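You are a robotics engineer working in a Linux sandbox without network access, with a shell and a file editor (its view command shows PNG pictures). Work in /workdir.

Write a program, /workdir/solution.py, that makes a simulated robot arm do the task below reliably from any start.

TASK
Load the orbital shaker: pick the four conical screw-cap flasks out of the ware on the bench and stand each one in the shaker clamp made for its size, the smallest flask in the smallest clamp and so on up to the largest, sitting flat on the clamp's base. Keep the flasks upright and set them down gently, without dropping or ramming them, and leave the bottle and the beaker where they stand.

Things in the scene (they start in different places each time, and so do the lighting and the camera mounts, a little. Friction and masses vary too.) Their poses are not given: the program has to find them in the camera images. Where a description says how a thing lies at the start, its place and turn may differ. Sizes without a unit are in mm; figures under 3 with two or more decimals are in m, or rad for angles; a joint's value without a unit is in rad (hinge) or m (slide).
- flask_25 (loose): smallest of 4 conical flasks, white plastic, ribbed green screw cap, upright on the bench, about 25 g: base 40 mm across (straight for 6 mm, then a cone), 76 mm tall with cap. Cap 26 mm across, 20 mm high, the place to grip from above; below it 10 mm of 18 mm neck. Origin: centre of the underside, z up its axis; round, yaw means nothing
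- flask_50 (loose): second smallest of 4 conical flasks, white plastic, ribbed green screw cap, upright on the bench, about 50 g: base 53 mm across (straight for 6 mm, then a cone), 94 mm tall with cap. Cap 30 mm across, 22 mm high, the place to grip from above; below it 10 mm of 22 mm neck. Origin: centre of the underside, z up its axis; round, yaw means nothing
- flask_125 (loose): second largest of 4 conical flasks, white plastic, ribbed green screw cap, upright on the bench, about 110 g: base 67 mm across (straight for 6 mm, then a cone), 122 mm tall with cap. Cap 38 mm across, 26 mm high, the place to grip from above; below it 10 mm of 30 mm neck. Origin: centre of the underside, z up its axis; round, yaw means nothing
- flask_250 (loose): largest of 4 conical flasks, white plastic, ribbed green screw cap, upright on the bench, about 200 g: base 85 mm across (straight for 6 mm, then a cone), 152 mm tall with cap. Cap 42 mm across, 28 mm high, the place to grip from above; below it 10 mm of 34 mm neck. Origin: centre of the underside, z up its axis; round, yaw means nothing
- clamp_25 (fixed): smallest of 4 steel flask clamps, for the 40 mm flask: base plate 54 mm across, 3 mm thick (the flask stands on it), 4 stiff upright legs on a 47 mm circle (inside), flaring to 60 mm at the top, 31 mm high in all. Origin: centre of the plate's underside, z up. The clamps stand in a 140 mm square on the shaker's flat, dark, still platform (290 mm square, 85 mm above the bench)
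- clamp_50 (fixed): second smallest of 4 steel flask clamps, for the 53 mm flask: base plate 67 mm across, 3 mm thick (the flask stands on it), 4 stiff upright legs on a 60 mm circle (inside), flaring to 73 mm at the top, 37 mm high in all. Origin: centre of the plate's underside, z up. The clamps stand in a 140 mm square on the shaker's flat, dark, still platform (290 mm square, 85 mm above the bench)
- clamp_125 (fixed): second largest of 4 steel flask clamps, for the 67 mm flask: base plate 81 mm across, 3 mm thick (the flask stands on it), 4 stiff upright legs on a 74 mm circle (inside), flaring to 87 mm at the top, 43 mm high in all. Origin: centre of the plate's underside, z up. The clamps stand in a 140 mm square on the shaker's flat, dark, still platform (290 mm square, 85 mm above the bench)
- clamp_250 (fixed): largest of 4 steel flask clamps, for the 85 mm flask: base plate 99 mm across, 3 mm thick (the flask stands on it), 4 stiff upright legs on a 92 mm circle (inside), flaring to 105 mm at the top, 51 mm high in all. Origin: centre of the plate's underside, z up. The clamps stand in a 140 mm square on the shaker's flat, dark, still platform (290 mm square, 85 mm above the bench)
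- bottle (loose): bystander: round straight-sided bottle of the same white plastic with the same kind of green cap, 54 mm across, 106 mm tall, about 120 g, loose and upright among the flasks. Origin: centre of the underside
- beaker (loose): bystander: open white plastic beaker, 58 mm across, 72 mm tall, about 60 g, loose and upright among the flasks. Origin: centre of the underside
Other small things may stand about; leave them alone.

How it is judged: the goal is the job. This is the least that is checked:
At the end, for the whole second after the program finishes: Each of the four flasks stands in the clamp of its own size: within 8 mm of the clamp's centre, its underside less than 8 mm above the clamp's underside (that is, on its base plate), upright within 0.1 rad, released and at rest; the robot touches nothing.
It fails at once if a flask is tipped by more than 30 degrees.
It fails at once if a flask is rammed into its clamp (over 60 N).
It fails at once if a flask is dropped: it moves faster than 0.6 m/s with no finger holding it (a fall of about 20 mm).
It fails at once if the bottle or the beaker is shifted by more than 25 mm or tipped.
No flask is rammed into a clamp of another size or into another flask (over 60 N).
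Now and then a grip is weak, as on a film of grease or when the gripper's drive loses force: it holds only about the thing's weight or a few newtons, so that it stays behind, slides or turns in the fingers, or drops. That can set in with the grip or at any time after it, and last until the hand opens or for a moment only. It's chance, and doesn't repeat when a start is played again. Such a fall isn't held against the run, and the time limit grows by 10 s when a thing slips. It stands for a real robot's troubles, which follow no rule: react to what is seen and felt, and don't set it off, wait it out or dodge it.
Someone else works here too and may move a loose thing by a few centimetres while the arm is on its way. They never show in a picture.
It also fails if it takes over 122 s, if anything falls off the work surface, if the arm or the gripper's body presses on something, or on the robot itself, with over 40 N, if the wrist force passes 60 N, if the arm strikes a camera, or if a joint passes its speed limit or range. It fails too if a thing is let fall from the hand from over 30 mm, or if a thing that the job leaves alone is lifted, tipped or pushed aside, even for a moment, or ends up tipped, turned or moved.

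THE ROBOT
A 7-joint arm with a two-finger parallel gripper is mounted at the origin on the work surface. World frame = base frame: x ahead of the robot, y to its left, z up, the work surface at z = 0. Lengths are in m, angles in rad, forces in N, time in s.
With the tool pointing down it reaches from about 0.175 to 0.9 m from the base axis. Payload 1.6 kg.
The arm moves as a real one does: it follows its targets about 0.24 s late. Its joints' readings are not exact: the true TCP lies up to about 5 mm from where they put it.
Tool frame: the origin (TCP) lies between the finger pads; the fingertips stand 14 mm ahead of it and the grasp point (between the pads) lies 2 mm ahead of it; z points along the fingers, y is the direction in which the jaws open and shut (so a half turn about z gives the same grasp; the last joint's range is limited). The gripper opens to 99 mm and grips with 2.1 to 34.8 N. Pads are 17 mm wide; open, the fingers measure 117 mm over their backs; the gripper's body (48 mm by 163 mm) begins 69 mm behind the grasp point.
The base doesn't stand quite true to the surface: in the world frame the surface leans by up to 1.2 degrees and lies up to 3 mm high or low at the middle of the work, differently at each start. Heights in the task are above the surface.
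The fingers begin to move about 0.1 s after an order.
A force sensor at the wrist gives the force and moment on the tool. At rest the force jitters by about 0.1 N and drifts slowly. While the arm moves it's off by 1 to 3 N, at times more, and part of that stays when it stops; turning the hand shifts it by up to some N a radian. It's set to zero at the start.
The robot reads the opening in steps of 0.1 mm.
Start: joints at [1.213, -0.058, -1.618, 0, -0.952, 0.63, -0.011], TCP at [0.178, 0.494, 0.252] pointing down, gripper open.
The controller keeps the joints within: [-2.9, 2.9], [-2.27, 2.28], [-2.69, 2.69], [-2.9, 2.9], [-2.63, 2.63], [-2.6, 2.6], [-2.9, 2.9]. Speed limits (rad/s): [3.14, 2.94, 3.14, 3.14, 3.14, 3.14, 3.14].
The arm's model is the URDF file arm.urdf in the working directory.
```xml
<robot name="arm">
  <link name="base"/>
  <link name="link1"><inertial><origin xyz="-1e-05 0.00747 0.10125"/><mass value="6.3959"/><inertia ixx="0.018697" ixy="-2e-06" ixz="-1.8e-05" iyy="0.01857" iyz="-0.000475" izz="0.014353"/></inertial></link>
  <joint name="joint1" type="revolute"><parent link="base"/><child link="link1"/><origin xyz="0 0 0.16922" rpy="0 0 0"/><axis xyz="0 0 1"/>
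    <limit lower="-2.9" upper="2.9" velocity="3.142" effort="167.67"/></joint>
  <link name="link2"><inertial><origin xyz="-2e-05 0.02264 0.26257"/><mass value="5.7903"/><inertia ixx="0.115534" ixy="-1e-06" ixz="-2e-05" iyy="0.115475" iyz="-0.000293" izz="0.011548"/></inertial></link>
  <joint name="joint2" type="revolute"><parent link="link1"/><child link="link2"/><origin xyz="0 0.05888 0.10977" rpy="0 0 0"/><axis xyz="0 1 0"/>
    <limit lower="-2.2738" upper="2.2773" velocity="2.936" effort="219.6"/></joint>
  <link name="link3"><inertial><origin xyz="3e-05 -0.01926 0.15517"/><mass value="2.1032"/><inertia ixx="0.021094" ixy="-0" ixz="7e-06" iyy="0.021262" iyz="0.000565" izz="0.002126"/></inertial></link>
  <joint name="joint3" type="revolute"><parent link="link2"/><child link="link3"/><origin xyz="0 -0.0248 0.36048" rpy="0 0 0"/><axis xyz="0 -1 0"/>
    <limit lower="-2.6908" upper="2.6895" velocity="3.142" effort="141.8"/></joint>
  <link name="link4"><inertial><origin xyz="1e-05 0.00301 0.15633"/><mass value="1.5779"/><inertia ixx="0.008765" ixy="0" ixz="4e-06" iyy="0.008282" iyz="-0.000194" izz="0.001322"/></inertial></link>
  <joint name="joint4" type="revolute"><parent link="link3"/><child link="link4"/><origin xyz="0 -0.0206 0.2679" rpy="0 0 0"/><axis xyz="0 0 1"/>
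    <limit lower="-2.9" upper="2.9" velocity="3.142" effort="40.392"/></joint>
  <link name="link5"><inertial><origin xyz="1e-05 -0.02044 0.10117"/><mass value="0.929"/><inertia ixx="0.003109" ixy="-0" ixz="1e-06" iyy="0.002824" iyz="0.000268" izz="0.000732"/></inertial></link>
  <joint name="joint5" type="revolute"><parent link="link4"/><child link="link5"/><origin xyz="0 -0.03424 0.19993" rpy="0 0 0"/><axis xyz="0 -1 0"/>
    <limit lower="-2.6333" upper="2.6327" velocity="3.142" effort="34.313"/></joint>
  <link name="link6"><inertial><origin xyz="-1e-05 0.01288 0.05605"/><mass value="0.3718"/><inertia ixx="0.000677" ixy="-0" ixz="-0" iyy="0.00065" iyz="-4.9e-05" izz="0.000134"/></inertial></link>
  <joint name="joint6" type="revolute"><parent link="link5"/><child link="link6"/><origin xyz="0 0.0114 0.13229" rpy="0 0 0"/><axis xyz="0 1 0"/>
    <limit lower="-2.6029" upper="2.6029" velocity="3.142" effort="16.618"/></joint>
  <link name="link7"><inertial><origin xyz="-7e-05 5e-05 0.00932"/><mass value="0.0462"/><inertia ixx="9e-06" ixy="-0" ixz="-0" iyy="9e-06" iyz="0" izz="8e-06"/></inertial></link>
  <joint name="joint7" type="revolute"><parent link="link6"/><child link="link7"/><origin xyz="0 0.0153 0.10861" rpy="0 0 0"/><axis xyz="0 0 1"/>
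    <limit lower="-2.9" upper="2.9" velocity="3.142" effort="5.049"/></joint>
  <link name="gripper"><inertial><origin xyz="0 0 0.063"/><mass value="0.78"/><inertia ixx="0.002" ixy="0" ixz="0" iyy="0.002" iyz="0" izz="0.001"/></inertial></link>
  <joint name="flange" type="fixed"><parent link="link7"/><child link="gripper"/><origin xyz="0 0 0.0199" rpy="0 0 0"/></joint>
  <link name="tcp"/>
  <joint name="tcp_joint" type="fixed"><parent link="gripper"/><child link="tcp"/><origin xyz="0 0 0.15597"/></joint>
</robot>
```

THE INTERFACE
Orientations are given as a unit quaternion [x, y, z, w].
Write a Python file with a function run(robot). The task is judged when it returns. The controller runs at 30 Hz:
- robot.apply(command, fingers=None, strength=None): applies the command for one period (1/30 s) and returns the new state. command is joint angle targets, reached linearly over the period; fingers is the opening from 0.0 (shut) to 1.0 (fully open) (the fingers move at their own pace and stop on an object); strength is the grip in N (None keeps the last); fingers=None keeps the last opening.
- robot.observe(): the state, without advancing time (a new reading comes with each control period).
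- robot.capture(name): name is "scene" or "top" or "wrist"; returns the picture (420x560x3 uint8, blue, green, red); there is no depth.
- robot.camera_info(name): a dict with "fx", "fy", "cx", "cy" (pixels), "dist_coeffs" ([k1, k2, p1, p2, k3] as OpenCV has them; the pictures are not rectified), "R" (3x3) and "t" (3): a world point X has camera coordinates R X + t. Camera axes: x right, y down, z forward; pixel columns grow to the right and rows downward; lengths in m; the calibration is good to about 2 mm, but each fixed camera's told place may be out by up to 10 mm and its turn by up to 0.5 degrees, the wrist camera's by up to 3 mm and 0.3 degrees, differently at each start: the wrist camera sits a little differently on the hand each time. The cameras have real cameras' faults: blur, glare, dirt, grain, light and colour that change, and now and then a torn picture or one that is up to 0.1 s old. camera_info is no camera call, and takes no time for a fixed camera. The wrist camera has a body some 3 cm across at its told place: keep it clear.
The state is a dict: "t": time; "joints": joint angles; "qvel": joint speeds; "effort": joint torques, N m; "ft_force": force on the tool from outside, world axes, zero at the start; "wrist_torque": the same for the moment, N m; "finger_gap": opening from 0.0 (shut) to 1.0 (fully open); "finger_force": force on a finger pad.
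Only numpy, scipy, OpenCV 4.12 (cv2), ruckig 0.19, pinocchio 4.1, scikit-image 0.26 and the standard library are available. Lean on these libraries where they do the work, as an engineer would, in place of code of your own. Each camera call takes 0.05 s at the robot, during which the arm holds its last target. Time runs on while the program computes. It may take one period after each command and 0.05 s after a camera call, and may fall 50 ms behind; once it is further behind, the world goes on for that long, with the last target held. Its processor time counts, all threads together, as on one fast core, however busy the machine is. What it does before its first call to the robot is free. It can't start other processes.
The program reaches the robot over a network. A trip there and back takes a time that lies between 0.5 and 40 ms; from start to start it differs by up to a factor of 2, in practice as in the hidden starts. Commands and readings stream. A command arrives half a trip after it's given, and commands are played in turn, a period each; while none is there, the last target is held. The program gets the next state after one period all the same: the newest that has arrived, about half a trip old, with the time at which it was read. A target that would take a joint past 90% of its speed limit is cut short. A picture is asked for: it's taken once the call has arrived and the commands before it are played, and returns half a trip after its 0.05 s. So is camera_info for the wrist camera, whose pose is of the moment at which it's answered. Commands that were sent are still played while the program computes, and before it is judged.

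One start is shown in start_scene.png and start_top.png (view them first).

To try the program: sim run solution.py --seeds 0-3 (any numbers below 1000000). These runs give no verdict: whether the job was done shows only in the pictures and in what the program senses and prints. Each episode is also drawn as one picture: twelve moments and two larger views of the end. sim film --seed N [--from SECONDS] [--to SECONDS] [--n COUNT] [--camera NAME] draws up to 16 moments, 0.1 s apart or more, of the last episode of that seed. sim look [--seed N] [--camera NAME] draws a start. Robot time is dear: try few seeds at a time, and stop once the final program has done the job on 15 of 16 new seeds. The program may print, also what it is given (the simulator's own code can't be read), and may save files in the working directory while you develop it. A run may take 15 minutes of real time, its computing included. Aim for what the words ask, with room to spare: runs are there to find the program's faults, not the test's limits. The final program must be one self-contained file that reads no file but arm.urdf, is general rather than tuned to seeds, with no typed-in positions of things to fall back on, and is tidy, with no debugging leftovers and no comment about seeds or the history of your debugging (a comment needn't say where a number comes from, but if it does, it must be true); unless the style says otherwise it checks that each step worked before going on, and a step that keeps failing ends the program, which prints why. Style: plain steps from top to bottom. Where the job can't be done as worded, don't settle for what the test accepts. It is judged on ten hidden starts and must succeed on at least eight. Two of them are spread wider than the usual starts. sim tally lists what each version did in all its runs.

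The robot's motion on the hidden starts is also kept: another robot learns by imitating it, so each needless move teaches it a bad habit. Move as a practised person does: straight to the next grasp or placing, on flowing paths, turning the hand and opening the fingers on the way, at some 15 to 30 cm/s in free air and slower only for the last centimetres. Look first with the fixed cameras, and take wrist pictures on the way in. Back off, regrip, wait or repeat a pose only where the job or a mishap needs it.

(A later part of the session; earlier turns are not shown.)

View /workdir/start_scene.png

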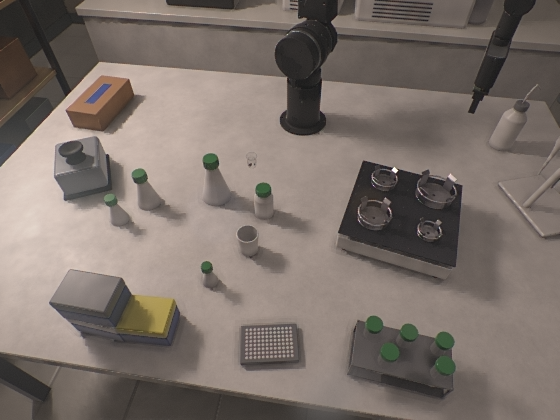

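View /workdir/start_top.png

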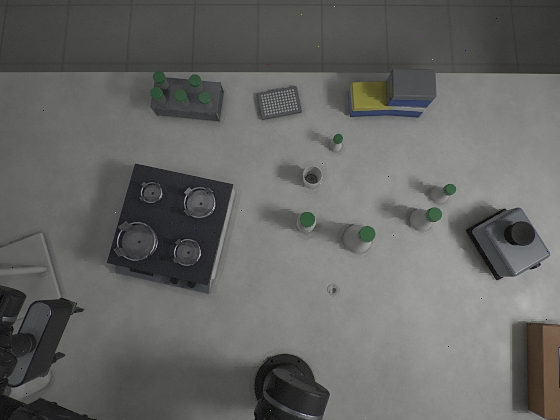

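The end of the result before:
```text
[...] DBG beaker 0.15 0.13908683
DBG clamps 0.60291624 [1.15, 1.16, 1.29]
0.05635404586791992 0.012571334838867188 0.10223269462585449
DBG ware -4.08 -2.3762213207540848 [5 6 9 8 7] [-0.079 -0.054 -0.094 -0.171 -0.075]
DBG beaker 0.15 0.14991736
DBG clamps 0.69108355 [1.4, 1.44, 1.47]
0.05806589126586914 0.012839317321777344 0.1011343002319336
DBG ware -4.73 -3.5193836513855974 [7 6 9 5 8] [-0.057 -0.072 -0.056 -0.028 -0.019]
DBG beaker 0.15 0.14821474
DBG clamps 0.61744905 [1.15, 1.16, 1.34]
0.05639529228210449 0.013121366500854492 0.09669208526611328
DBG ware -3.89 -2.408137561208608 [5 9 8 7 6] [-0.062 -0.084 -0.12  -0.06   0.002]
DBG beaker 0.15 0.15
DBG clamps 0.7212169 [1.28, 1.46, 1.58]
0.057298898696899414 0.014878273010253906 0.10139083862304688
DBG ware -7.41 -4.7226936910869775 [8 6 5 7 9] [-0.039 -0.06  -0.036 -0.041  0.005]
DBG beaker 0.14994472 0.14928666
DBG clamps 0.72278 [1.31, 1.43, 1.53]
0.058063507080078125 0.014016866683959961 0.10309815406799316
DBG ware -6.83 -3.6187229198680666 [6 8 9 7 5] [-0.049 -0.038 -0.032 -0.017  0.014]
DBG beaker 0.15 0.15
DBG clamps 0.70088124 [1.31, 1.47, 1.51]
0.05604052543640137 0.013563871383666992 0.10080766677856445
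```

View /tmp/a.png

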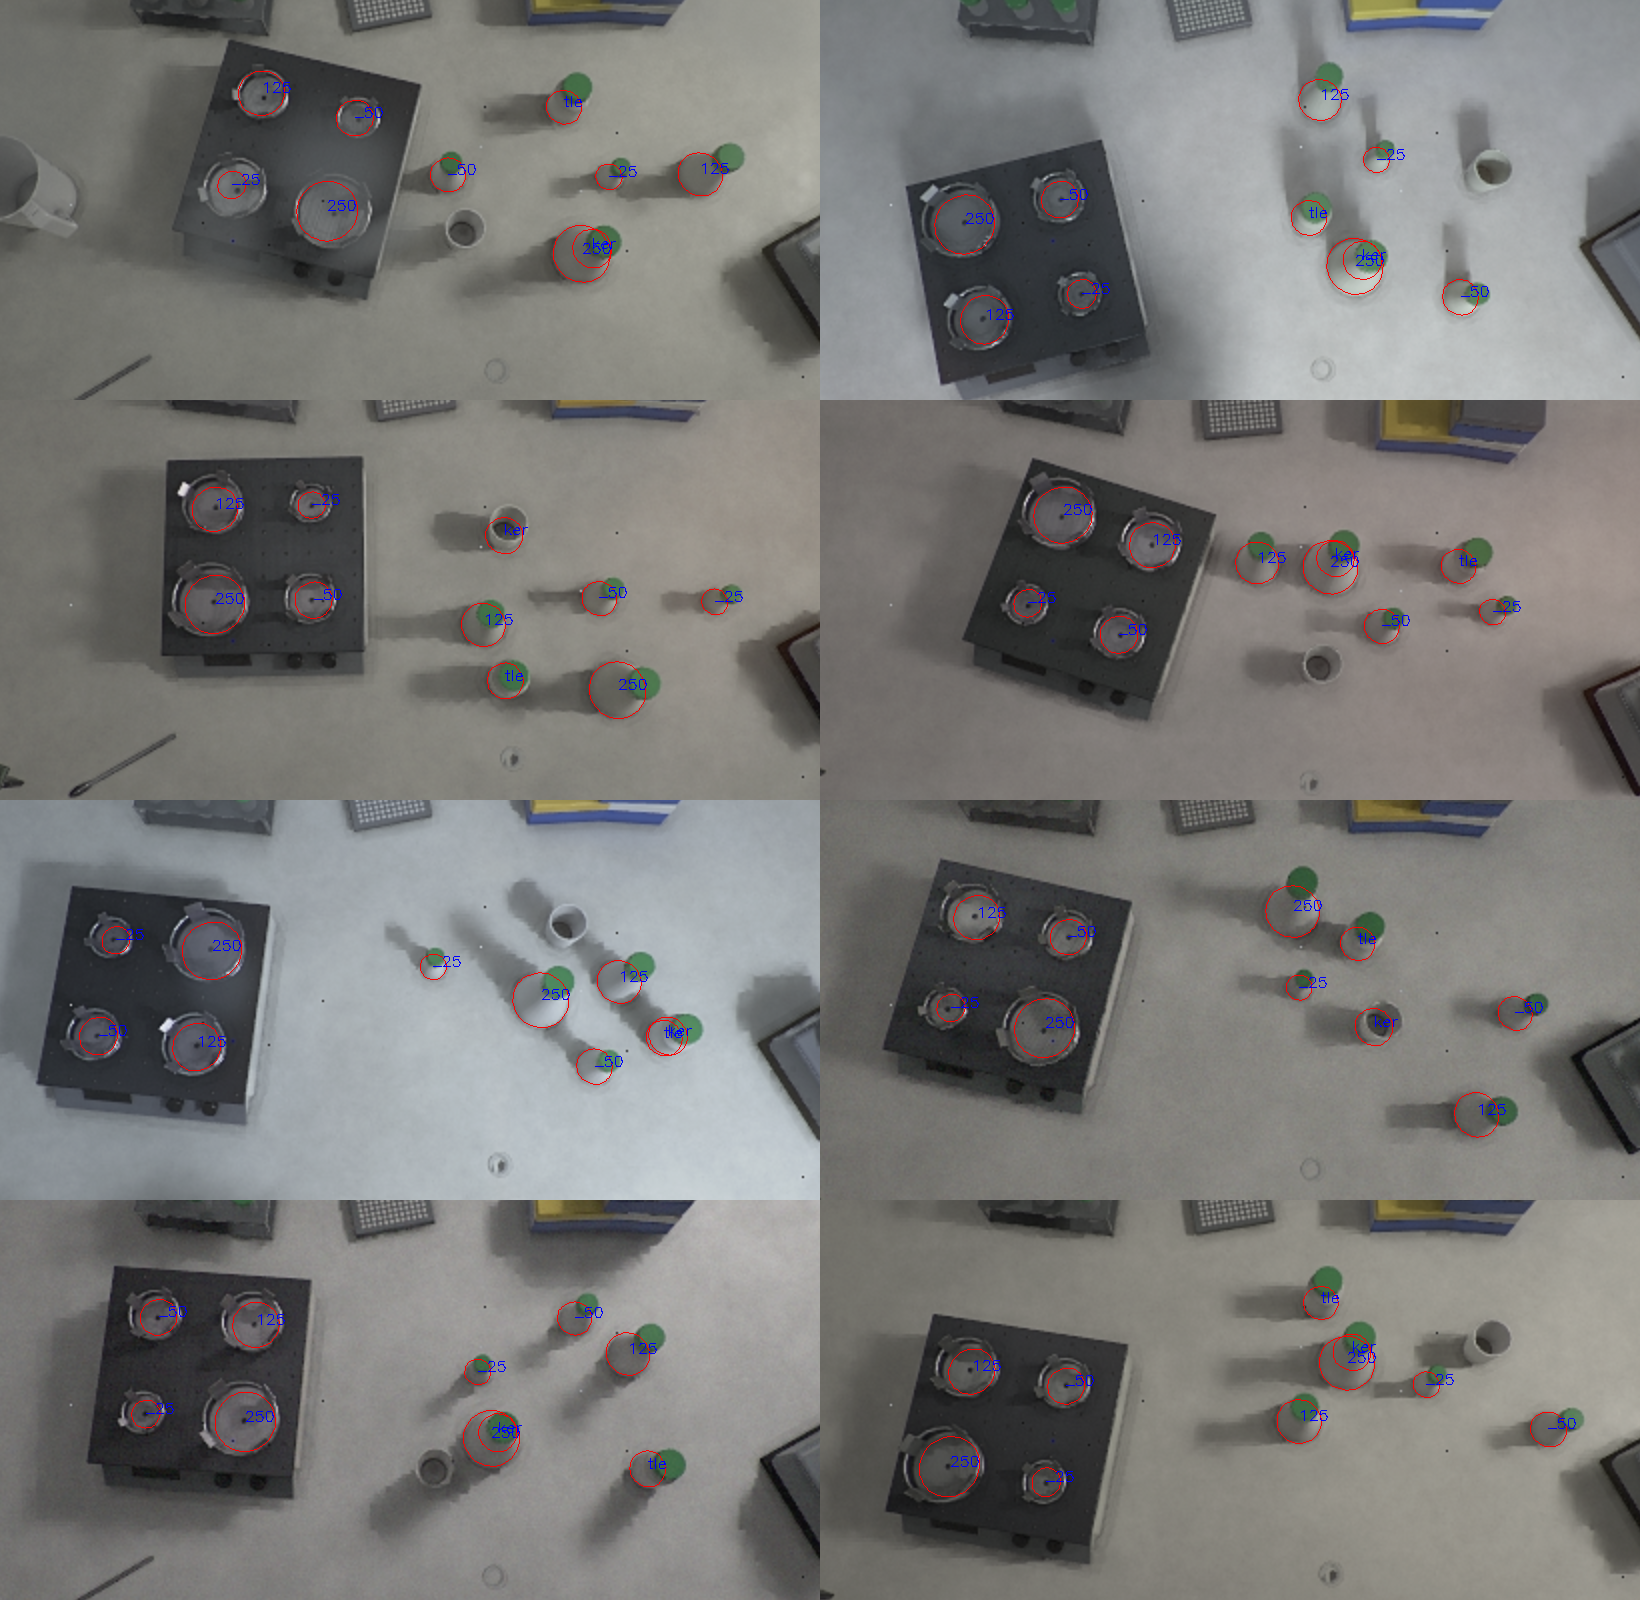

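```bash
cd /workdir; cat > b_arm.py <<'E'

# ---------------------------------------------------------------- the arm

class Arm:
    """Moves the hand, pointing down, along waypoints (x, y, z, yaw). A lead point walks the straight legs
    and the command is its running mean, which rounds the corners and eases every start and stop."""

    WINDOW = np.hanning(15)[1:-1] / np.hanning(15).sum()
    TURN_RATE = 1.2

    def __init__(self, robot):
        self.model = pin.buildModelFromUrdf("arm.urdf")
        self.data = self.model.createData()
        self.frame = self.model.getFrameId("tcp")
        self.robot = robot
        self.state = robot.observe()
        self.command = np.array(self.state["joints"], float)
        self.posture = self.command.copy()
        self.opening, self.strength = FULL_OPENING, None
        hand = self.hand()
        self.halt(np.append(hand.translation, np.arctan2(-hand.rotation[1, 0], -hand.rotation[0, 0])))
        self.lens = robot.camera_info("wrist")
        self.mount = hand.inverse() * pin.SE3(np.array(self.lens["R"]), np.array(self.lens["t"])).inverse()

    def hand(self, joints=None):
        pin.framesForwardKinematics(self.model, self.data, np.asarray(self.state["joints"] if joints is None else joints))
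        return self.data.oMf[self.frame].copy()

    def solve(self, pose):
        """The joints for pose that are nearest the start's posture. At yaw 0 the camera is on the +x side."""
        goal = pin.rpy.rpyToMatrix(0, np.pi, pose[3])
        ease = np.diag([1, 1, 1, 0.02, 1, 1, 1.0])
        q = self.command.copy()
        for _ in range(4):
            hand = self.hand(q)
            error = np.r_[pose[:3] - hand.translation, pin.log3(goal @ hand.rotation.T)]
            J = pin.computeFrameJacobian(self.model, self.data, q, self.frame, pin.LOCAL_WORLD_ALIGNED)
            pull = 0.1 * ease @ (np.array([0, 1, 1, 50, 1, 1, 0]) * (self.posture - q))
            q += pull + ease @ J.T @ np.linalg.solve(J @ ease @ J.T + 1e-7 * np.eye(6), error - J @ pull)
        return q

    def halt(self, pose):
        self.legs = []
        self.trail = np.tile(pose, (len(self.WINDOW), 1))

    def add(self, position, yaw, speed):
        self.legs.append((np.append(position, yaw), speed))

    def tick(self):
        lead, time = self.trail[-1].copy(), PERIOD
        while self.legs and time > 0:
            goal, speed = self.legs[0]
            needed = max(np.linalg.norm(goal[:3] - lead[:3]) / speed, abs(goal[3] - lead[3]) / self.TURN_RATE)
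            if needed <= time:
                lead = self.legs.pop(0)[0]
            else:
                lead += (goal - lead) * time / needed
            time -= needed
        self.trail = np.vstack([self.trail[1:], lead])
        self.command = self.solve(self.WINDOW @ self.trail)
        self.state = self.robot.apply(self.command, self.opening / FULL_OPENING, self.strength)
E
cat > z_log.py <<'E'

import pickle as _p, os as _o, time as _t
class _Rec:
    def __init__(s,r): s.r=r; s.L=[]
    def observe(s): x=s.r.observe(); s.L.append(('obs',x)); return x
    def apply(s,c,fingers=None,strength=None):
        x=s.r.apply(c,fingers,strength); s.L.append(('app',x,np.array(c),fingers,strength)); return x
    def capture(s,n):
        a=s.r.observe(); x=s.r.capture(n); s.L.append(('cap',n,x,a,s.r.observe())); return x
    def camera_info(s,n): x=s.r.camera_info(n); s.L.append(('info',n,x,s.r.observe())); return x
_run=run
def run(robot):
    r=_Rec(robot); name='L%d_%d'%(_t.time()%100000,_o.getpid()); 
    try: _run(r)
    finally:
        print('log',name,'t',robot.observe()['t']); _p.dump(r.L,open('d/'+name+'.pkl','wb'))
E
cat > x1.py <<'E'
def run(robot):
    arm=Arm(robot)
    top,scene=fixed_view(robot,'top'),fixed_view(robot,'scene')
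    w=find_capped_ware(top,scene);c=find_clamps(top)
    def go(p,yaw,v=.25):
        arm.add(p,yaw,v)
        while arm.legs: arm.tick()
    def pic():
        for _ in range(30): arm.tick()
        robot.capture('wrist');robot.camera_info('wrist')
    go(arm.trail[-1,:3]+UP*.08,arm.trail[-1,3])
    for f in FLASKS[::3]:
        p=c[f];y=np.arctan2(p[1],p[0])
        go(p+UP*.24,y);pic()
        go(p+UP*.15,y);pic()
    for f in FLASKS[::3]:
        p=w[f];y=np.arctan2(p[1],p[0])
        go(p+UP*.27,y);pic()
        arm.add(p+UP*(f.height+.035),y,.08);k=0
        while arm.legs:
            arm.tick();k+=1
            if k%12==0: robot.capture('wrist');robot.camera_info('wrist')
        pic()
        go(p+UP*.27,y)
E
cat a_head.py b_arm.py x1.py z_log.py > e.py; sim run e.py --seeds 1-2
cat > sheet.py <<'E'
import pickle,sys,cv2,numpy as np
L=pickle.load(open('d/'+sys.argv[1]+'.pkl','rb'))
im=[e[2] for e in L if e[0]=='cap' and e[1]=='wrist'];print(len(im))
if len(sys.argv)>2: im=[im[i] for i in eval(sys.argv[2])]
im=im[:12]
while len(im)%3: im.append(im[0]*0)
cv2.imwrite('/tmp/a.png',np.vstack([np.hstack(im[i:i+3]) for i in range(0,len(im),3)]))
E
python sheet.py $(basename $(ls d/L*|head -1) .pkl)
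```

View /tmp/a.png

```text
seed 1: ran (20.52 s, 0.23 s of it while the program computed)
  peaks (forces smoothed over 0.04 s; joint_speed as a share of its limit): {'wrist_N': 0.9, 'joint_speed': 0.21}
  printed:
    DBG ware -3.78 -2.2917676587951137 [8 5 9 6 7] [-0.032 -0.022 -0.057 -0.025  0.044]
    DBG clamps 0.547011 [1.12, 1.16, 1.2]
    log L24441_5283 t 19.1667
seed 2: ran (20.78 s, 0.19 s of it while the program computed)
  peaks (forces smoothed over 0.04 s; joint_speed as a share of its limit): {'wrist_N': 0.91, 'joint_speed': 0.19}; upsets: ['flask_25 was moved 19 mm at 16.8 s']
  printed:
    DBG ware -4.23 -1.1904180883683557 [5 9 8 7 6] [-0.073 -0.081 -0.089 -0.051  0.004]
    DBG clamps 0.7072413 [1.25, 1.52, 1.56]
    log L24441_5284 t 19.475
seed 1 drawn, picture: /workdir/pics/film_10_1.png
seed 2 drawn, picture: /workdir/pics/film_10_2.png
2 run
15
```

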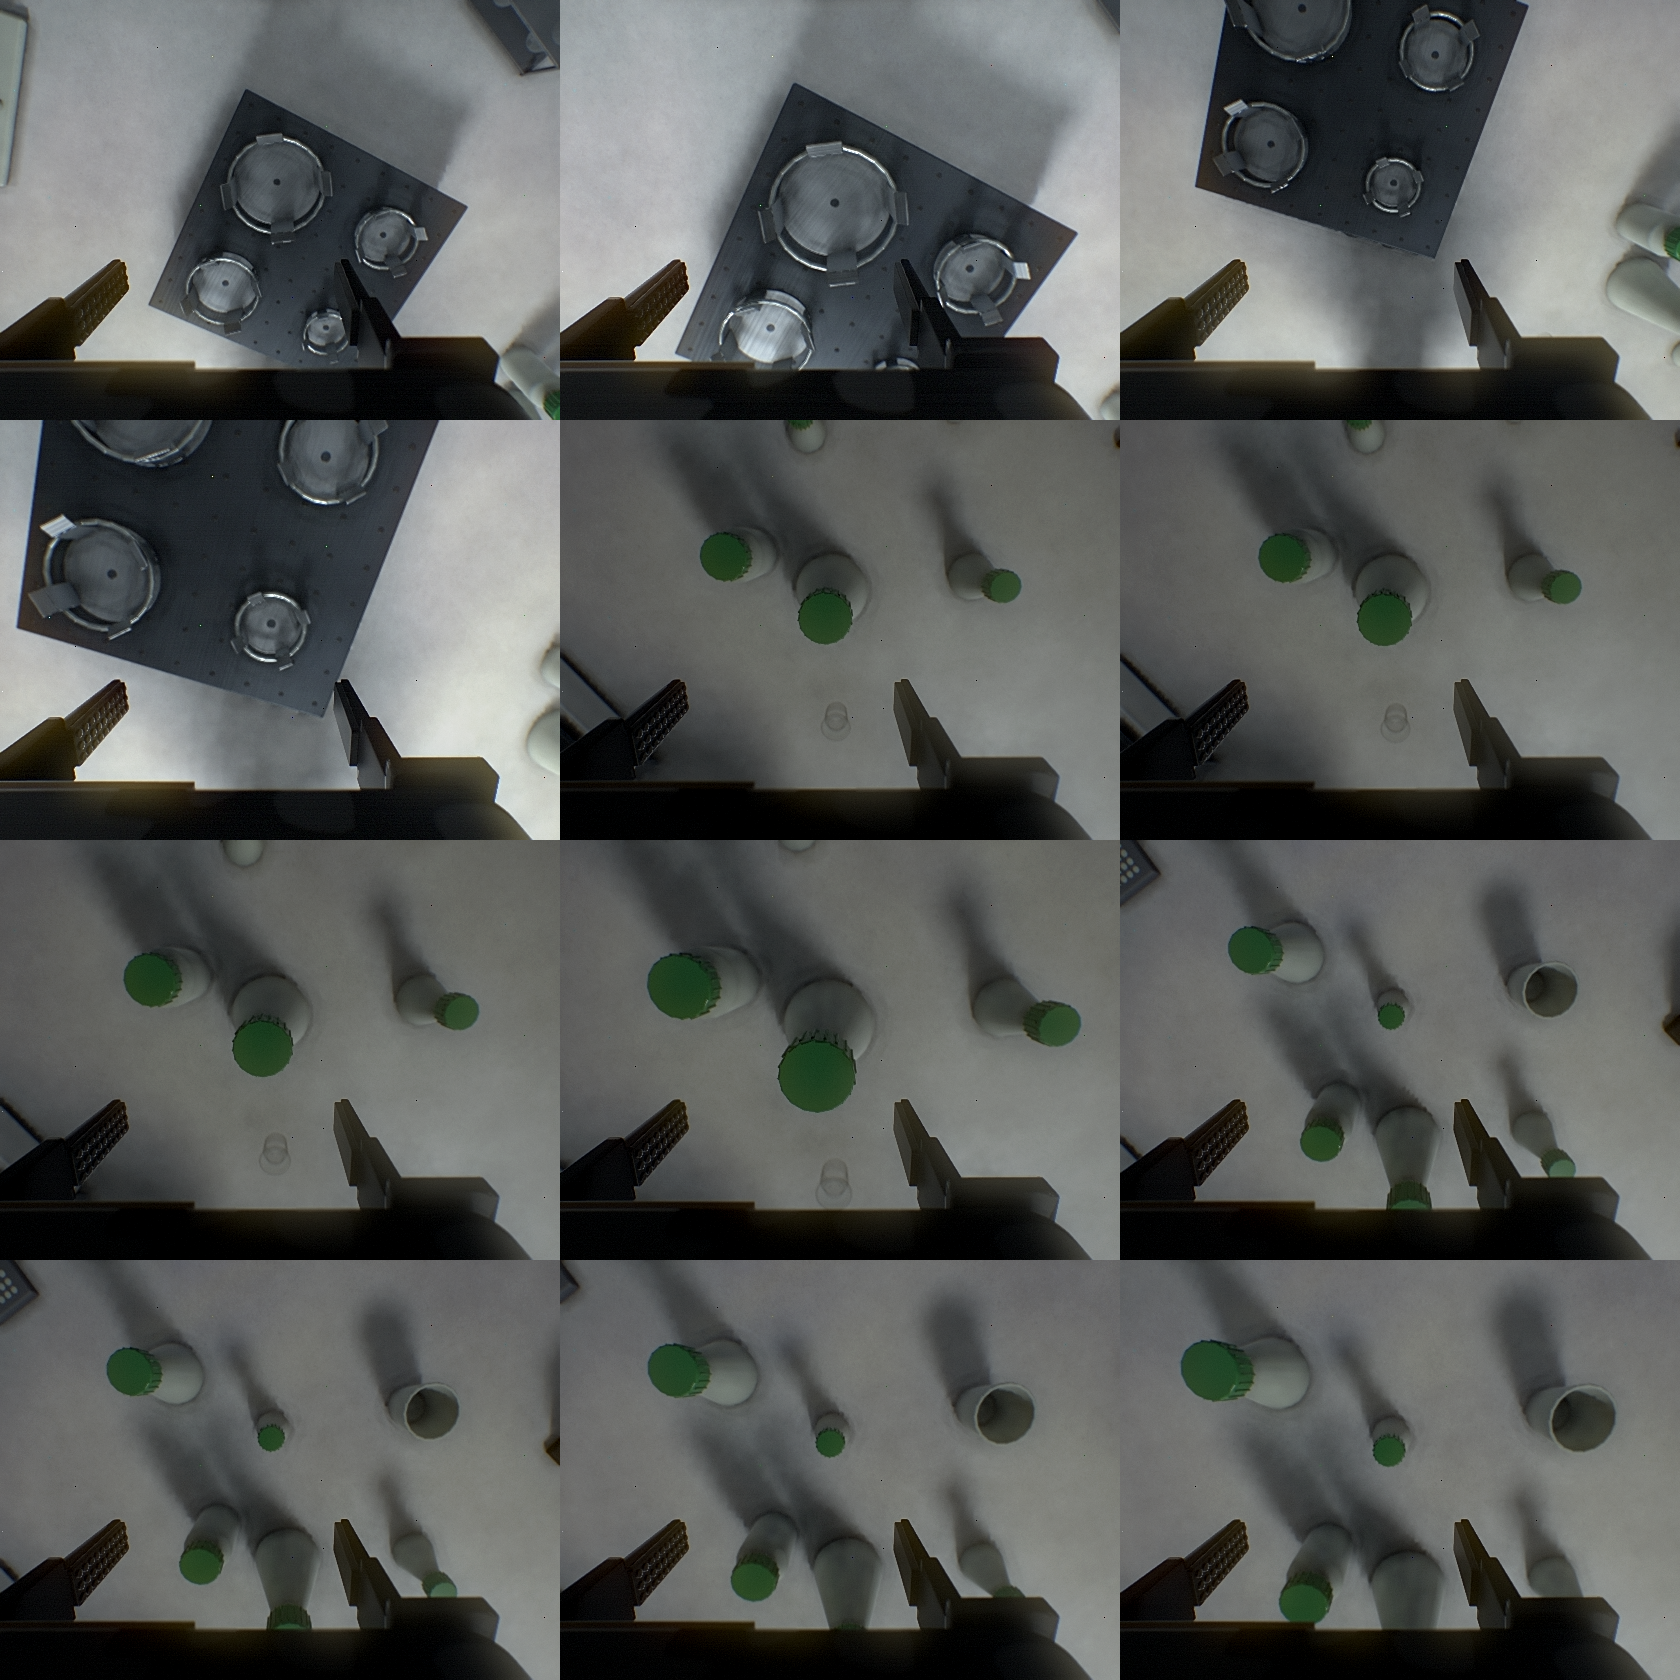

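```bash
cd /workdir; cat > t2.py <<'E'
import pickle,sys
exec(open('a_head.py').read());exec(open('b_arm.py').read())
m=pin.buildModelFromUrdf('arm.urdf');dd=m.createData()
def fk(q): pin.framesForwardKinematics(m,dd,np.array(q));return dd.oMf[m.getFrameId('tcp')].copy()
L=pickle.load(open('d/'+sys.argv[1]+'.pkl','rb'));a,b=float(sys.argv[2]),float(sys.argv[3]);st=int(sys.argv[4]) if len(sys.argv)>4 else 1
np.set_printoptions(suppress=True,precision=1,linewidth=200)
for k,e in enumerate(L):
    if e[0]=='app' and a<e[1]['t']<b and k%st==0: s=e[1];print('%.3f'%s['t'],fk(e[2]).translation*1e3,fk(s['joints']).translation*1e3,s['ft_force'],s['wrist_torque']*1000,'%.1f %.1f'%(s['finger_gap']*99,s['finger_force']))
    if e[0]=='cap' and a<e[3]['t']<b: print('cap',e[1],e[3]['t'],e[4]['t'],fk(e[4]['joints']).translation*1e3)
    if e[0]=='info' and a<e[3]['t']<b: print('info',e[3]['t'],(-e[2]['R'].T@e[2]['t'])[2]*1e3-137.37)
E
python t2.py L24441_5284 13.5 18.8
```

```text
info 13.5083 187.11853666049973
13.542 [ 675.  -111.3  187.1] [ 675.  -111.3  187.1] [-1.9 -1.   0.2] [ 12.1 -17.7  19.2] 99.1 0.0
13.575 [ 675.  -111.3  187.3] [ 675.  -111.3  187.1] [-1.7 -1.1  0. ] [14.6 -8.5 24.2] 99.1 0.0
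13.608 [ 675.  -111.3  188.1] [ 675.  -111.3  187.1] [-1.7 -1.1 -0.1] [ 17.6 -11.8  19.3] 99.1 0.0
13.642 [ 675.  -111.3  189.6] [ 675.  -111.3  187.1] [-1.5 -1.   0. ] [ 15.7 -16.3  16. ] 99.1 0.0
13.675 [ 675.  -111.3  192. ] [ 675.  -111.3  187.1] [-1.6 -1.   0.3] [15.3 -9.5 14.7] 99.1 0.0
13.708 [ 675.  -111.3  195.6] [ 675.  -111.3  187.1] [-1.8 -1.   0.2] [  6.5 -12.   25.2] 99.1 0.0
13.742 [ 675.  -111.3  200.3] [ 675.  -111.3  187.1] [-1.6 -1.2 -0.3] [ 13.8 -18.3  15. ] 99.1 0.0
13.775 [ 675.  -111.3  206.2] [ 674.9 -111.3  187.4] [-1.1 -0.8 -0.1] [ 10.9 -19.3  19.1] 99.1 0.0
13.808 [ 675.  -111.3  213.1] [ 674.7 -111.3  188.2] [-1.4 -1.1 -0.3] [ 11.6 -21.3  12.1] 99.1 0.0
13.842 [ 675.  -111.3  220.7] [ 674.4 -111.2  189.8] [-1.2 -1.6 -0.8] [ 6.8 -9.9 12.8] 99.1 0.0
13.875 [ 675.  -111.3  228.7] [ 674.2 -111.2  192.2] [-1.7 -0.8 -1.4] [11.6 -9.1 23.8] 99.1 0.0
13.908 [ 674.7 -111.4  236.6] [ 674.2 -111.2  195.6] [-1.5 -0.7 -0.6] [ 0.2 -9.  14.8] 99.1 0.0
13.942 [ 673.9 -111.4  244.2] [ 674.3 -111.2  200. ] [-1.2 -0.3 -0.8] [ 4.2 -7.4 23.1] 99.1 0.0
13.975 [ 672.5 -111.5  251. ] [ 674.5 -111.2  205.3] [-1.5 -0.4 -0.1] [  1.4 -15.2  21.1] 99.1 0.0
14.008 [ 670.  -111.7  256.9] [ 674.7 -111.3  211.3] [-2.4 -2.1 -0.4] [ 8.7 -9.9 18.4] 99.1 0.0
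14.042 [ 666.5 -112.   261.6] [ 674.9 -111.4  217.9] [-1.6 -0.7 -0.2] [  2.8 -21.1  15.4] 99.1 0.0
14.075 [ 661.7 -112.3  265.1] [ 674.9 -111.5  224.7] [-0.3 -1.1  0.4] [  9.7 -28.5  19.3] 99.1 0.0
14.108 [ 655.8 -112.8  267.5] [ 674.6 -111.6  231.5] [ 0.6 -1.3  0.5] [  9.2 -36.5  23.6] 99.1 0.0
14.142 [ 649.  -113.3  268.9] [ 673.7 -111.8  237.9] [ 0.2 -0.6  1.1] [ 17.7 -44.5   5.8] 99.1 0.0
14.175 [ 641.4 -113.9  269.7] [ 672.1 -112.   243.8] [-0.1 -0.8  0.8] [  9.6 -47.4  16.4] 99.1 0.0
14.208 [ 633.4 -114.5  269.9] [ 669.6 -112.2  248.9] [-1.7 -0.7  0.1] [  7.7 -48.   23. ] 99.1 0.0
14.242 [ 625.2 -115.1  270. ] [ 666.2 -112.5  253.5] [-1.5 -0.9  0.2] [  5.7 -50.1  18.4] 99.1 0.0
14.275 [ 616.8 -115.7  270. ] [ 662.  -112.9  257.3] [-1.1 -0.7 -0.2] [  0.6 -69.4  21.5] 99.1 0.0
14.308 [ 608.5 -116.4  270. ] [ 656.8 -113.2  260.4] [ 0.3  0.4 -0.6] [ 17.7 -39.   23. ] 99.1 0.0
14.342 [ 600.2 -117.   270. ] [ 651.1 -113.6  263. ] [-0.3 -0.2 -1.3] [  3.1 -37.6  16.2] 99.1 0.0
14.375 [ 592.  -117.6  270. ] [ 644.8 -114.1  265. ] [ 0.2 -1.6 -0.5] [ 11.5 -40.2  15.5] 99.1 0.0
14.408 [ 584.  -118.2  270. ] [ 637.9 -114.6  266.7] [-0.6 -1.6 -0.1] [  6.3 -29.3  20.4] 99.1 0.0
14.442 [ 576.5 -118.8  270. ] [ 630.7 -115.2  268. ] [-1.1 -1.5  1.2] [  8.8 -28.8  22.5] 99.1 0.0
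14.475 [ 569.7 -119.3  270. ] [ 623.2 -115.7  269.1] [-1.7 -1.4  0.3] [  8.4 -20.4  12.8] 99.1 0.0
14.508 [ 563.9 -119.7  270. ] [ 615.6 -116.3  270.1] [-1.6 -1.4 -0.6] [  4.6 -14.   13.1] 99.1 0.0
14.542 [ 559.3 -120.1  270. ] [ 608.  -116.9  270.8] [-3.  -1.6 -0.9] [  9.5 -10.8  18.9] 99.1 0.0
14.575 [ 555.8 -120.4  270. ] [ 600.4 -117.4  271.5] [-2.7  0.   0.3] [ 3.3  0.5 16.7] 99.1 0.0
14.608 [ 553.4 -120.5  270. ] [ 593.1 -118.   272.1] [-1.6 -0.3 -0.1] [ 0.4 18.1 11.3] 99.1 0.0
14.642 [ 552.  -120.6  270. ] [ 586.2 -118.5  272.6] [-2.4  0.4  0.7] [-1.1 21.8 16.9] 99.1 0.0
14.675 [ 551.3 -120.7  270. ] [ 579.9 -118.9  273. ] [-1.7 -0.1  0.5] [ 4.7 27.3 14.3] 99.1 0.0
14.708 [ 551.  -120.7  270. ] [ 574.2 -119.3  273.4] [-1.3 -0.1 -0.2] [-0.6 35.8 15.8] 99.1 0.0
14.742 [ 551.  -120.7  270. ] [ 569.4 -119.6  273.7] [-2.1 -0.8  0.8] [-2.6 37.  18.9] 99.1 0.0
14.775 [ 551.  -120.7  270. ] [ 565.4 -119.9  274. ] [-2.7 -0.1  0.7] [-0.6 33.1 22.5] 99.1 0.0
14.808 [ 551.  -120.7  270. ] [ 562.2 -120.1  274.1] [-2.2 -0.9  0. ] [ 4.3 27.1 14.5] 99.1 0.0
14.842 [ 551.  -120.7  270. ] [ 559.8 -120.3  274. ] [-2.1 -1.  -0.2] [ 2.9 31.2 11. ] 99.1 0.0
14.875 [ 551.  -120.7  270. ] [ 558.  -120.5  273.6] [-1.8 -1.   0.1] [11.8 17.5 14.3] 99.1 0.0
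14.908 [ 551.  -120.7  270. ] [ 556.6 -120.6  273.1] [-2.2 -0.7  0.3] [ 5.1 13.  14.2] 99.1 0.0
14.942 [ 551.  -120.7  270. ] [ 555.5 -120.6  272.4] [-1.9 -1.4 -0.2] [ 3.9 -3.5 15.5] 99.1 0.0
14.975 [ 551.  -120.7  270. ] [ 554.6 -120.7  271.7] [-2.1 -1.1  0.2] [ 3.7 -3.3 22.2] 99.1 0.0
15.008 [ 551.  -120.7  270. ] [ 553.9 -120.7  270.9] [-1.9 -0.8  0.3] [ 5.7 -6.9 26.8] 99.1 0.0
15.042 [ 551.  -120.7  270. ] [ 553.3 -120.7  270.3] [-1.9 -0.9  0.2] [  9.3 -10.9  19.3] 99.1 0.0
15.075 [ 551.  -120.7  270. ] [ 552.9 -120.7  269.8] [-1.7 -0.5  0.1] [  2.5 -10.1  25.2] 99.1 0.0
15.108 [ 551.  -120.7  270. ] [ 552.5 -120.7  269.4] [-2.3 -0.2 -0. ] [ 4.4 -6.5 24. ] 99.1 0.0
15.142 [ 551.  -120.7  270. ] [ 552.2 -120.7  269.2] [-1.6 -0.5  0.2] [  9.6 -15.6  24.1] 99.1 0.0
15.175 [ 551.  -120.7  270. ] [ 552.  -120.7  269.1] [-2.1 -0.3 -0.2] [  8.6 -14.3  23.9] 99.1 0.0
15.208 [ 551.  -120.7  270. ] [ 551.8 -120.7  269.1] [-1.6 -0.4 -0. ] [  3.3 -18.7  22.4] 99.1 0.0
15.242 [ 551.  -120.7  270. ] [ 551.7 -120.7  269.2] [-2.  -0.6  0.1] [  7.1 -15.4  19.1] 99.1 0.0
15.275 [ 551.  -120.7  270. ] [ 551.6 -120.7  269.3] [-2.  -0.7 -0. ] [ -2.1 -14.4  29.1] 99.1 0.0
15.308 [ 551.  -120.7  270. ] [ 551.5 -120.7  269.5] [-1.6 -0.6  0.2] [  3.4 -10.8  18.7] 99.1 0.0
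15.342 [ 551.  -120.7  270. ] [ 551.4 -120.7  269.6] [-1.6 -0.5  0.2] [10.3 -9.4 22.9] 99.1 0.0
cap wrist 15.3417 15.4 [ 551.3 -120.7  269.8]
info 15.4083 269.7554805630875
15.442 [ 551.  -120.7  270. ] [ 551.2 -120.7  269.9] [-1.4 -0.5  0.4] [  6.4 -14.9  24. ] 99.1 0.0
15.475 [ 551.  -120.7  269.9] [ 551.2 -120.7  269.9] [-1.8 -0.6  0.5] [ 13.9 -17.7  24. ] 99.1 0.0
15.508 [ 551.  -120.7  269.7] [ 551.1 -120.7  269.9] [-1.7 -0.3  0.4] [ 9.  -8.3 19.4] 99.1 0.0
15.542 [ 551.  -120.7  269.2] [ 551.1 -120.8  269.9] [-1.7 -0.5  0.2] [ 14.6 -15.4  23.6] 99.1 0.0
15.575 [ 551.  -120.7  268.4] [ 551.1 -120.8  269.9] [-1.7 -0.4  0.3] [ 10.7 -13.6  19.2] 99.1 0.0
15.608 [ 551.  -120.7  267.3] [ 551.1 -120.8  269.9] [-1.7 -0.5  0.5] [  6.7 -12.5  24.5] 99.1 0.0
15.642 [ 551.  -120.7  265.7] [ 551.1 -120.8  269.8] [-1.6 -0.5  0.6] [ 2.7 -8.8 17.9] 99.1 0.0
15.675 [ 551.  -120.7  263.8] [ 551.  -120.8  269.6] [-1.3 -0.2  0.4] [ 10.  -19.5  22.3] 99.1 0.0
15.708 [ 551.  -120.7  261.7] [ 551.  -120.7  269.2] [-1.3 -0.7  0.5] [ 11.9 -14.2  23.3] 99.1 0.0
15.742 [ 551.  -120.7  259.2] [ 550.9 -120.7  268.7] [-1.4 -0.5  0.6] [  2.8 -10.1  21.3] 99.1 0.0
15.775 [ 551.  -120.7  256.6] [ 550.8 -120.7  267.9] [-1.5 -0.4  0.4] [ 4.2 -3.  23.5] 99.1 0.0
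15.808 [ 551.  -120.7  254. ] [ 550.8 -120.7  267. ] [-1.7 -0.1  0.5] [-0.7 -4.  20.2] 99.1 0.0
cap wrist 15.8083 15.875 [ 550.9 -120.8  264.2]
info 15.875 264.2594237792519
15.908 [ 551.  -120.7  251.3] [ 550.9 -120.7  262.4] [-1.2  0.2  0.4] [  8.1 -18.   19.6] 99.1 0.0
15.942 [ 551.  -120.7  248.7] [ 550.8 -120.7  260.6] [-0.7 -0.2  0.6] [  9.3 -16.1  18.7] 99.1 0.0
15.975 [ 551.  -120.7  246. ] [ 550.6 -120.7  258.9] [-1.1 -1.   0.2] [15.7 -8.8 17.9] 99.1 0.0
16.008 [ 551.  -120.7  243.3] [ 550.6 -120.7  257.2] [-1.6 -1.4  0.6] [ 16.  -14.3  17.5] 99.1 0.0
16.042 [ 551.  -120.7  240.7] [ 550.8 -120.7  255.5] [-1.6 -1.2  0.6] [  9.5 -19.8  19.6] 99.1 0.0
16.075 [ 551.  -120.7  238. ] [ 550.9 -120.7  253.7] [-1.7 -0.5  0.3] [ 10.8 -11.9  21.4] 99.1 0.0
16.108 [ 551.  -120.7  235.3] [ 551.  -120.8  251.8] [-2.5 -0.7  0.3] [ 11.9 -19.   20.7] 99.1 0.0
16.142 [ 551.  -120.7  232.7] [ 551.  -120.8  249.7] [-2.3 -0.7  0.2] [ 14.2 -15.9  18.4] 99.1 0.0
16.175 [ 551.  -120.7  230. ] [ 551.  -120.8  247.4] [-1.8 -0.9 -0. ] [ 12.1 -12.8  16.2] 99.1 0.0
16.208 [ 551.  -120.7  227.3] [ 551.  -120.8  245. ] [-0.9 -1.  -0.2] [ 8.4 -9.7 18.9] 99.1 0.0
16.242 [ 551.  -120.7  224.7] [ 551.  -120.8  242.6] [-0.9 -1.4  0.2] [ 3.5 -6.7 13.8] 99.1 0.0
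16.275 [ 551.  -120.7  222. ] [ 551.  -120.8  240. ] [-1.5 -1.4 -0. ] [10.2 -4.1 15.4] 99.1 0.0
cap wrist 16.275 16.3333 [ 550.9 -120.8  235.5]
info 16.3417 235.46473293723864
16.375 [ 551.  -120.7  219.3] [ 550.9 -120.7  232.3] [-1.2 -1.2 -0. ] [  5.  -18.7  17.1] 99.1 0.0
16.408 [ 551.  -120.7  216.7] [ 550.7 -120.7  230. ] [-1.1 -1.1 -0.2] [  4.9 -11.   24.1] 99.1 0.0
16.442 [ 551.  -120.7  214. ] [ 550.7 -120.7  227.9] [-1.4 -0.4 -0.4] [10.1 -4.3 19.2] 99.1 0.0
16.475 [ 551.  -120.7  211.3] [ 550.7 -120.7  226.1] [-1.2 -1.2 -0.4] [10.5 -3.5 16.8] 99.1 0.0
16.508 [ 551.  -120.7  208.7] [ 550.9 -120.7  224.3] [-1.1 -1.4  0.4] [ 7.5 -9.3 23.8] 99.1 0.0
16.542 [ 551.  -120.7  206. ] [ 551.  -120.8  222.4] [-1.6 -1.6  0.4] [ 12.  -14.2  21.4] 99.1 0.0
16.575 [ 551.  -120.7  203.3] [ 551.2 -120.8  220.4] [-1.6 -1.2  0.3] [  5.3 -21.5  22.5] 99.1 0.0
16.608 [ 551.  -120.7  200.7] [ 551.2 -120.8  218.3] [-1.8 -0.4  0.1] [ 14.9 -14.3  20.1] 99.1 0.0
16.642 [ 551.  -120.7  198. ] [ 551.3 -120.8  216. ] [-1.5 -1.1 -0.1] [  5.1 -12.   18.9] 99.1 0.0
16.675 [ 551.  -120.7  195.3] [ 551.2 -120.8  213.5] [-2.1 -0.9 -0.2] [ 0.3 -9.2 12. ] 99.1 0.0
16.708 [ 551.  -120.7  192.7] [ 551.2 -120.8  211. ] [-2.1 -1.2 -0.3] [  8.3 -12.7  17.8] 99.1 0.0
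16.742 [ 551.  -120.7  190. ] [ 551.1 -120.8  208.4] [-2.2 -1.4  0.6] [10.2 -8.2 18.3] 99.1 0.0
cap wrist 16.7417 16.8 [ 551.1 -120.8  203.8]
info 16.8083 203.74810439615408
16.842 [ 551.  -120.7  187.3] [ 551.  -120.8  200.5] [-1.9 -1.1 -0.2] [  6.1 -14.1  24.7] 99.1 0.0
16.875 [ 551.  -120.7  184.7] [ 550.8 -120.7  198.1] [-2.  -1.5  0.5] [ 10.  -14.3  16.2] 99.1 0.0
16.908 [ 551.  -120.7  182. ] [ 550.7 -120.7  196. ] [-1.4 -1.7  1.5] [13.4 -6.8 16. ] 99.1 0.0
16.942 [ 551.  -120.7  179.3] [ 550.8 -120.7  194.1] [-1.7 -1.1  0.7] [  9.1 -12.   18.2] 99.1 0.0
16.975 [ 551.  -120.7  176.7] [ 550.9 -120.8  192.3] [-1.2 -1.1 -0.2] [  2.6 -10.9  19.1] 99.1 0.0
17.008 [ 551.  -120.7  174. ] [ 551.1 -120.8  190.4] [-0.7 -0.9 -0.3] [  1.4 -17.1  14.9] 99.1 0.0
17.042 [ 551.  -120.7  171.3] [ 551.2 -120.8  188.5] [-1.4 -0.9  0.1] [ -1.5 -16.6  23.9] 99.1 0.0
17.075 [ 551.  -120.7  168.7] [ 551.3 -120.8  186.3] [-0.8 -0.4  0.4] [ 13.  -20.4  15.6] 99.1 0.0
17.108 [ 551.  -120.7  166. ] [ 551.3 -120.8  184. ] [-1.5 -0.1  0. ] [14.2 -6.9 21.4] 99.1 0.0
17.142 [ 551.  -120.7  163.3] [ 551.3 -120.8  181.6] [-2.  -0.4 -0.2] [  3.8 -16.4  27.7] 99.1 0.0
17.175 [ 551.  -120.7  160.7] [ 551.2 -120.8  179. ] [-2.6 -1.5 -0.1] [  8.  -16.3  16.2] 99.1 0.0
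17.208 [ 551.  -120.7  158. ] [ 551.2 -120.8  176.4] [-2.3 -0.2 -0.5] [ 9.3 -7.3 17.5] 99.1 0.0
cap wrist 17.2083 17.2667 [ 551.1 -120.8  171.8]
info 17.275 171.1156615106289
17.308 [ 551.  -120.7  155.3] [ 551.  -120.8  168.5] [-1.3 -0.6  0.4] [  7.1 -14.4  28.2] 99.1 0.0
17.342 [ 551.  -120.7  152.7] [ 550.8 -120.7  166.1] [-1.6  0.3  0. ] [  9.1 -14.8  27. ] 99.1 0.0
17.375 [ 551.  -120.7  150. ] [ 550.7 -120.7  164. ] [-1.8  0.3  0.2] [ 6.3 -4.6 22.7] 99.1 0.0
17.408 [ 551.  -120.7  147.3] [ 550.7 -120.7  162.1] [-1.7 -0.1 -0.2] [  4.9 -10.8  21.2] 99.1 0.0
17.442 [ 551.  -120.7  144.7] [ 550.9 -120.7  160.3] [-1.7 -0.9 -1.2] [-0.9 -8.6 20.5] 99.1 0.0
17.475 [ 551.  -120.7  142. ] [ 551.1 -120.8  158.4] [-1.5 -1.6 -0.9] [  4.5 -12.4  18.5] 99.1 0.0
17.508 [ 551.  -120.7  139.3] [ 551.2 -120.8  156.5] [-1.2 -1.  -0.5] [ 1.3 -5.3 12.8] 99.1 0.0
17.542 [ 551.  -120.7  136.7] [ 551.3 -120.8  154.3] [-1.2 -0.3  0.4] [  8.2 -20.3  19.5] 99.1 0.0
17.575 [ 551.  -120.7  134. ] [ 551.3 -120.8  152. ] [-0.9 -0.5  0.1] [  7.  -16.3  17.2] 99.1 0.0
17.608 [ 551.  -120.7  131.3] [ 551.3 -120.8  149.6] [-0.9 -1.1  1.2] [ 12.6 -11.7  15.3] 99.1 0.0
17.642 [ 551.  -120.7  128.7] [ 551.2 -120.8  147.1] [-2.  -1.1  0.5] [ 11.8 -15.3  20.6] 99.1 0.0
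17.675 [ 551.  -120.7  126. ] [ 551.2 -120.8  144.4] [-1.9 -0.9 -0. ] [ 6.6 -5.6 12.6] 99.1 0.0
cap wrist 17.675 17.7417 [ 551.1 -120.7  139.1]
info 17.7417 139.12596914274343
17.775 [ 551.  -120.7  123.4] [ 551.  -120.7  136.5] [-2.  -1.2 -0.7] [ 13.9 -18.4  24.5] 99.1 0.0
17.808 [ 551.  -120.7  120.9] [ 550.8 -120.7  134.1] [-1.5 -0.5  0.1] [ 6.8 -9.8 20.8] 99.1 0.0
17.842 [ 551.  -120.7  118.5] [ 550.7 -120.6  132. ] [-1.5 -0.5  0.5] [14.2 -4.2 16.1] 99.1 0.0
17.875 [ 551.  -120.7  116.4] [ 550.7 -120.6  130.1] [-1.8 -0.5 -0.1] [12.3 -8.2 24.7] 99.1 0.0
17.908 [ 551.  -120.7  114.7] [ 550.8 -120.7  128.3] [-1.9 -1.2  0.5] [ 8.  -8.4 15.7] 99.1 0.0
17.942 [ 551.  -120.7  113.3] [ 551.  -120.7  126.5] [-1.6 -1.3 -0. ] [  2.7 -12.6  16. ] 99.1 0.0
17.975 [ 551.  -120.7  112.3] [ 551.1 -120.7  124.7] [-2.2 -0.8  0.6] [ 10.  -13.9  15.1] 99.1 0.0
18.008 [ 551.  -120.7  111.6] [ 551.2 -120.8  122.8] [-1.7 -1.2  0.5] [  9.2 -13.6  11.2] 99.1 0.0
18.042 [ 551.  -120.7  111.3] [ 551.1 -120.7  121. ] [-1.7 -1.7  0.5] [ 20.9 -21.2  16.5] 99.1 0.0
18.075 [ 551.  -120.7  111.1] [ 551.  -120.7  119.2] [-1.5 -0.6  0.7] [ 16.3 -12.9  18.2] 99.1 0.0
18.108 [ 551.  -120.7  111. ] [ 550.9 -120.7  117.5] [-1.4 -0.3  0. ] [ 13.9 -13.9  23.1] 99.1 0.0
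18.142 [ 551.  -120.7  111. ] [ 550.8 -120.7  116.1] [-1.2 -0.4 -0.1] [ 12.7 -15.8  21.7] 99.1 0.0
18.175 [ 551.  -120.7  111. ] [ 550.8 -120.7  114.9] [-0.7 -1.1  0.2] [ 8.6 -4.2 18.1] 99.1 0.0
18.208 [ 551.  -120.7  111. ] [ 550.7 -120.7  113.9] [-1.1 -0.9  0.1] [ 12.6 -14.   17.8] 99.1 0.0
18.242 [ 551.  -120.7  111. ] [ 550.8 -120.7  113.2] [-0.8 -0.2  0.5] [ 12.4 -15.7  19.8] 99.1 0.0
18.275 [ 551.  -120.7  111. ] [ 550.8 -120.7  112.7] [-1.1 -0.3  0.5] [ 12.  -11.2  13.9] 99.1 0.0
18.308 [ 551.  -120.7  111. ] [ 550.9 -120.7  112.4] [-1.2 -0.3  0.6] [ 12.2 -13.8  22.5] 99.1 0.0
18.342 [ 551.  -120.7  111. ] [ 551.  -120.7  112.1] [-1.  -0.6  0.1] [ 15.1 -16.4  23.4] 99.1 0.0
18.375 [ 551.  -120.7  111. ] [ 551.  -120.7  112. ] [-1.4 -0.4  0.4] [  9.2 -16.2  15.9] 99.1 0.0
18.408 [ 551.  -120.7  111. ] [ 551.1 -120.7  111.9] [-1.3 -0.3  0.6] [ 16.8 -17.4  24.8] 99.1 0.0
18.442 [ 551.  -120.7  111. ] [ 551.1 -120.7  111.8] [-1.5 -0.4  0.7] [  6.3 -19.   19.8] 99.1 0.0
18.475 [ 551.  -120.7  111. ] [ 551.2 -120.8  111.7] [-1.6 -0.3  0.2] [ 12.1 -12.9  23.1] 99.1 0.0
18.508 [ 551.  -120.7  111. ] [ 551.2 -120.8  111.6] [-1.5 -0.3 -0. ] [  5.8 -15.7  21. ] 99.1 0.0
18.542 [ 551.  -120.7  111. ] [ 551.2 -120.8  111.6] [-1.7 -0.5  0.4] [  5.8 -14.9  22.2] 99.1 0.0
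18.575 [ 551.  -120.7  111. ] [ 551.2 -120.7  111.5] [-1.6 -0.3  0.2] [ 10.9 -16.2  19.4] 99.1 0.0
18.608 [ 551.  -120.7  111. ] [ 551.1 -120.7  111.4] [-1.8 -0.5  0.2] [  6.3 -18.1  22. ] 99.1 0.0
18.642 [ 551.  -120.7  111. ] [ 551.1 -120.7  111.4] [-1.6 -0.2  0.4] [  9.2 -12.3  25.2] 99.1 0.0
18.675 [ 551.  -120.7  111. ] [ 551.1 -120.7  111.3] [-1.5 -0.7  0.4] [ 12.1 -11.4  22.8] 99.1 0.0
18.708 [ 551.  -120.7  111. ] [ 551.1 -120.7  111.2] [-1.5 -0.3  0.4] [  9.3 -13.4  22.7] 99.1 0.0
18.742 [ 551.  -120.7  111. ] [ 551.1 -120.7  111.2] [-1.4 -0.2  0.4] [  5.2 -14.   16.7] 99.1 0.0
cap wrist 18.7417 18.8083 [ 551.  -120.7  111.1]
```

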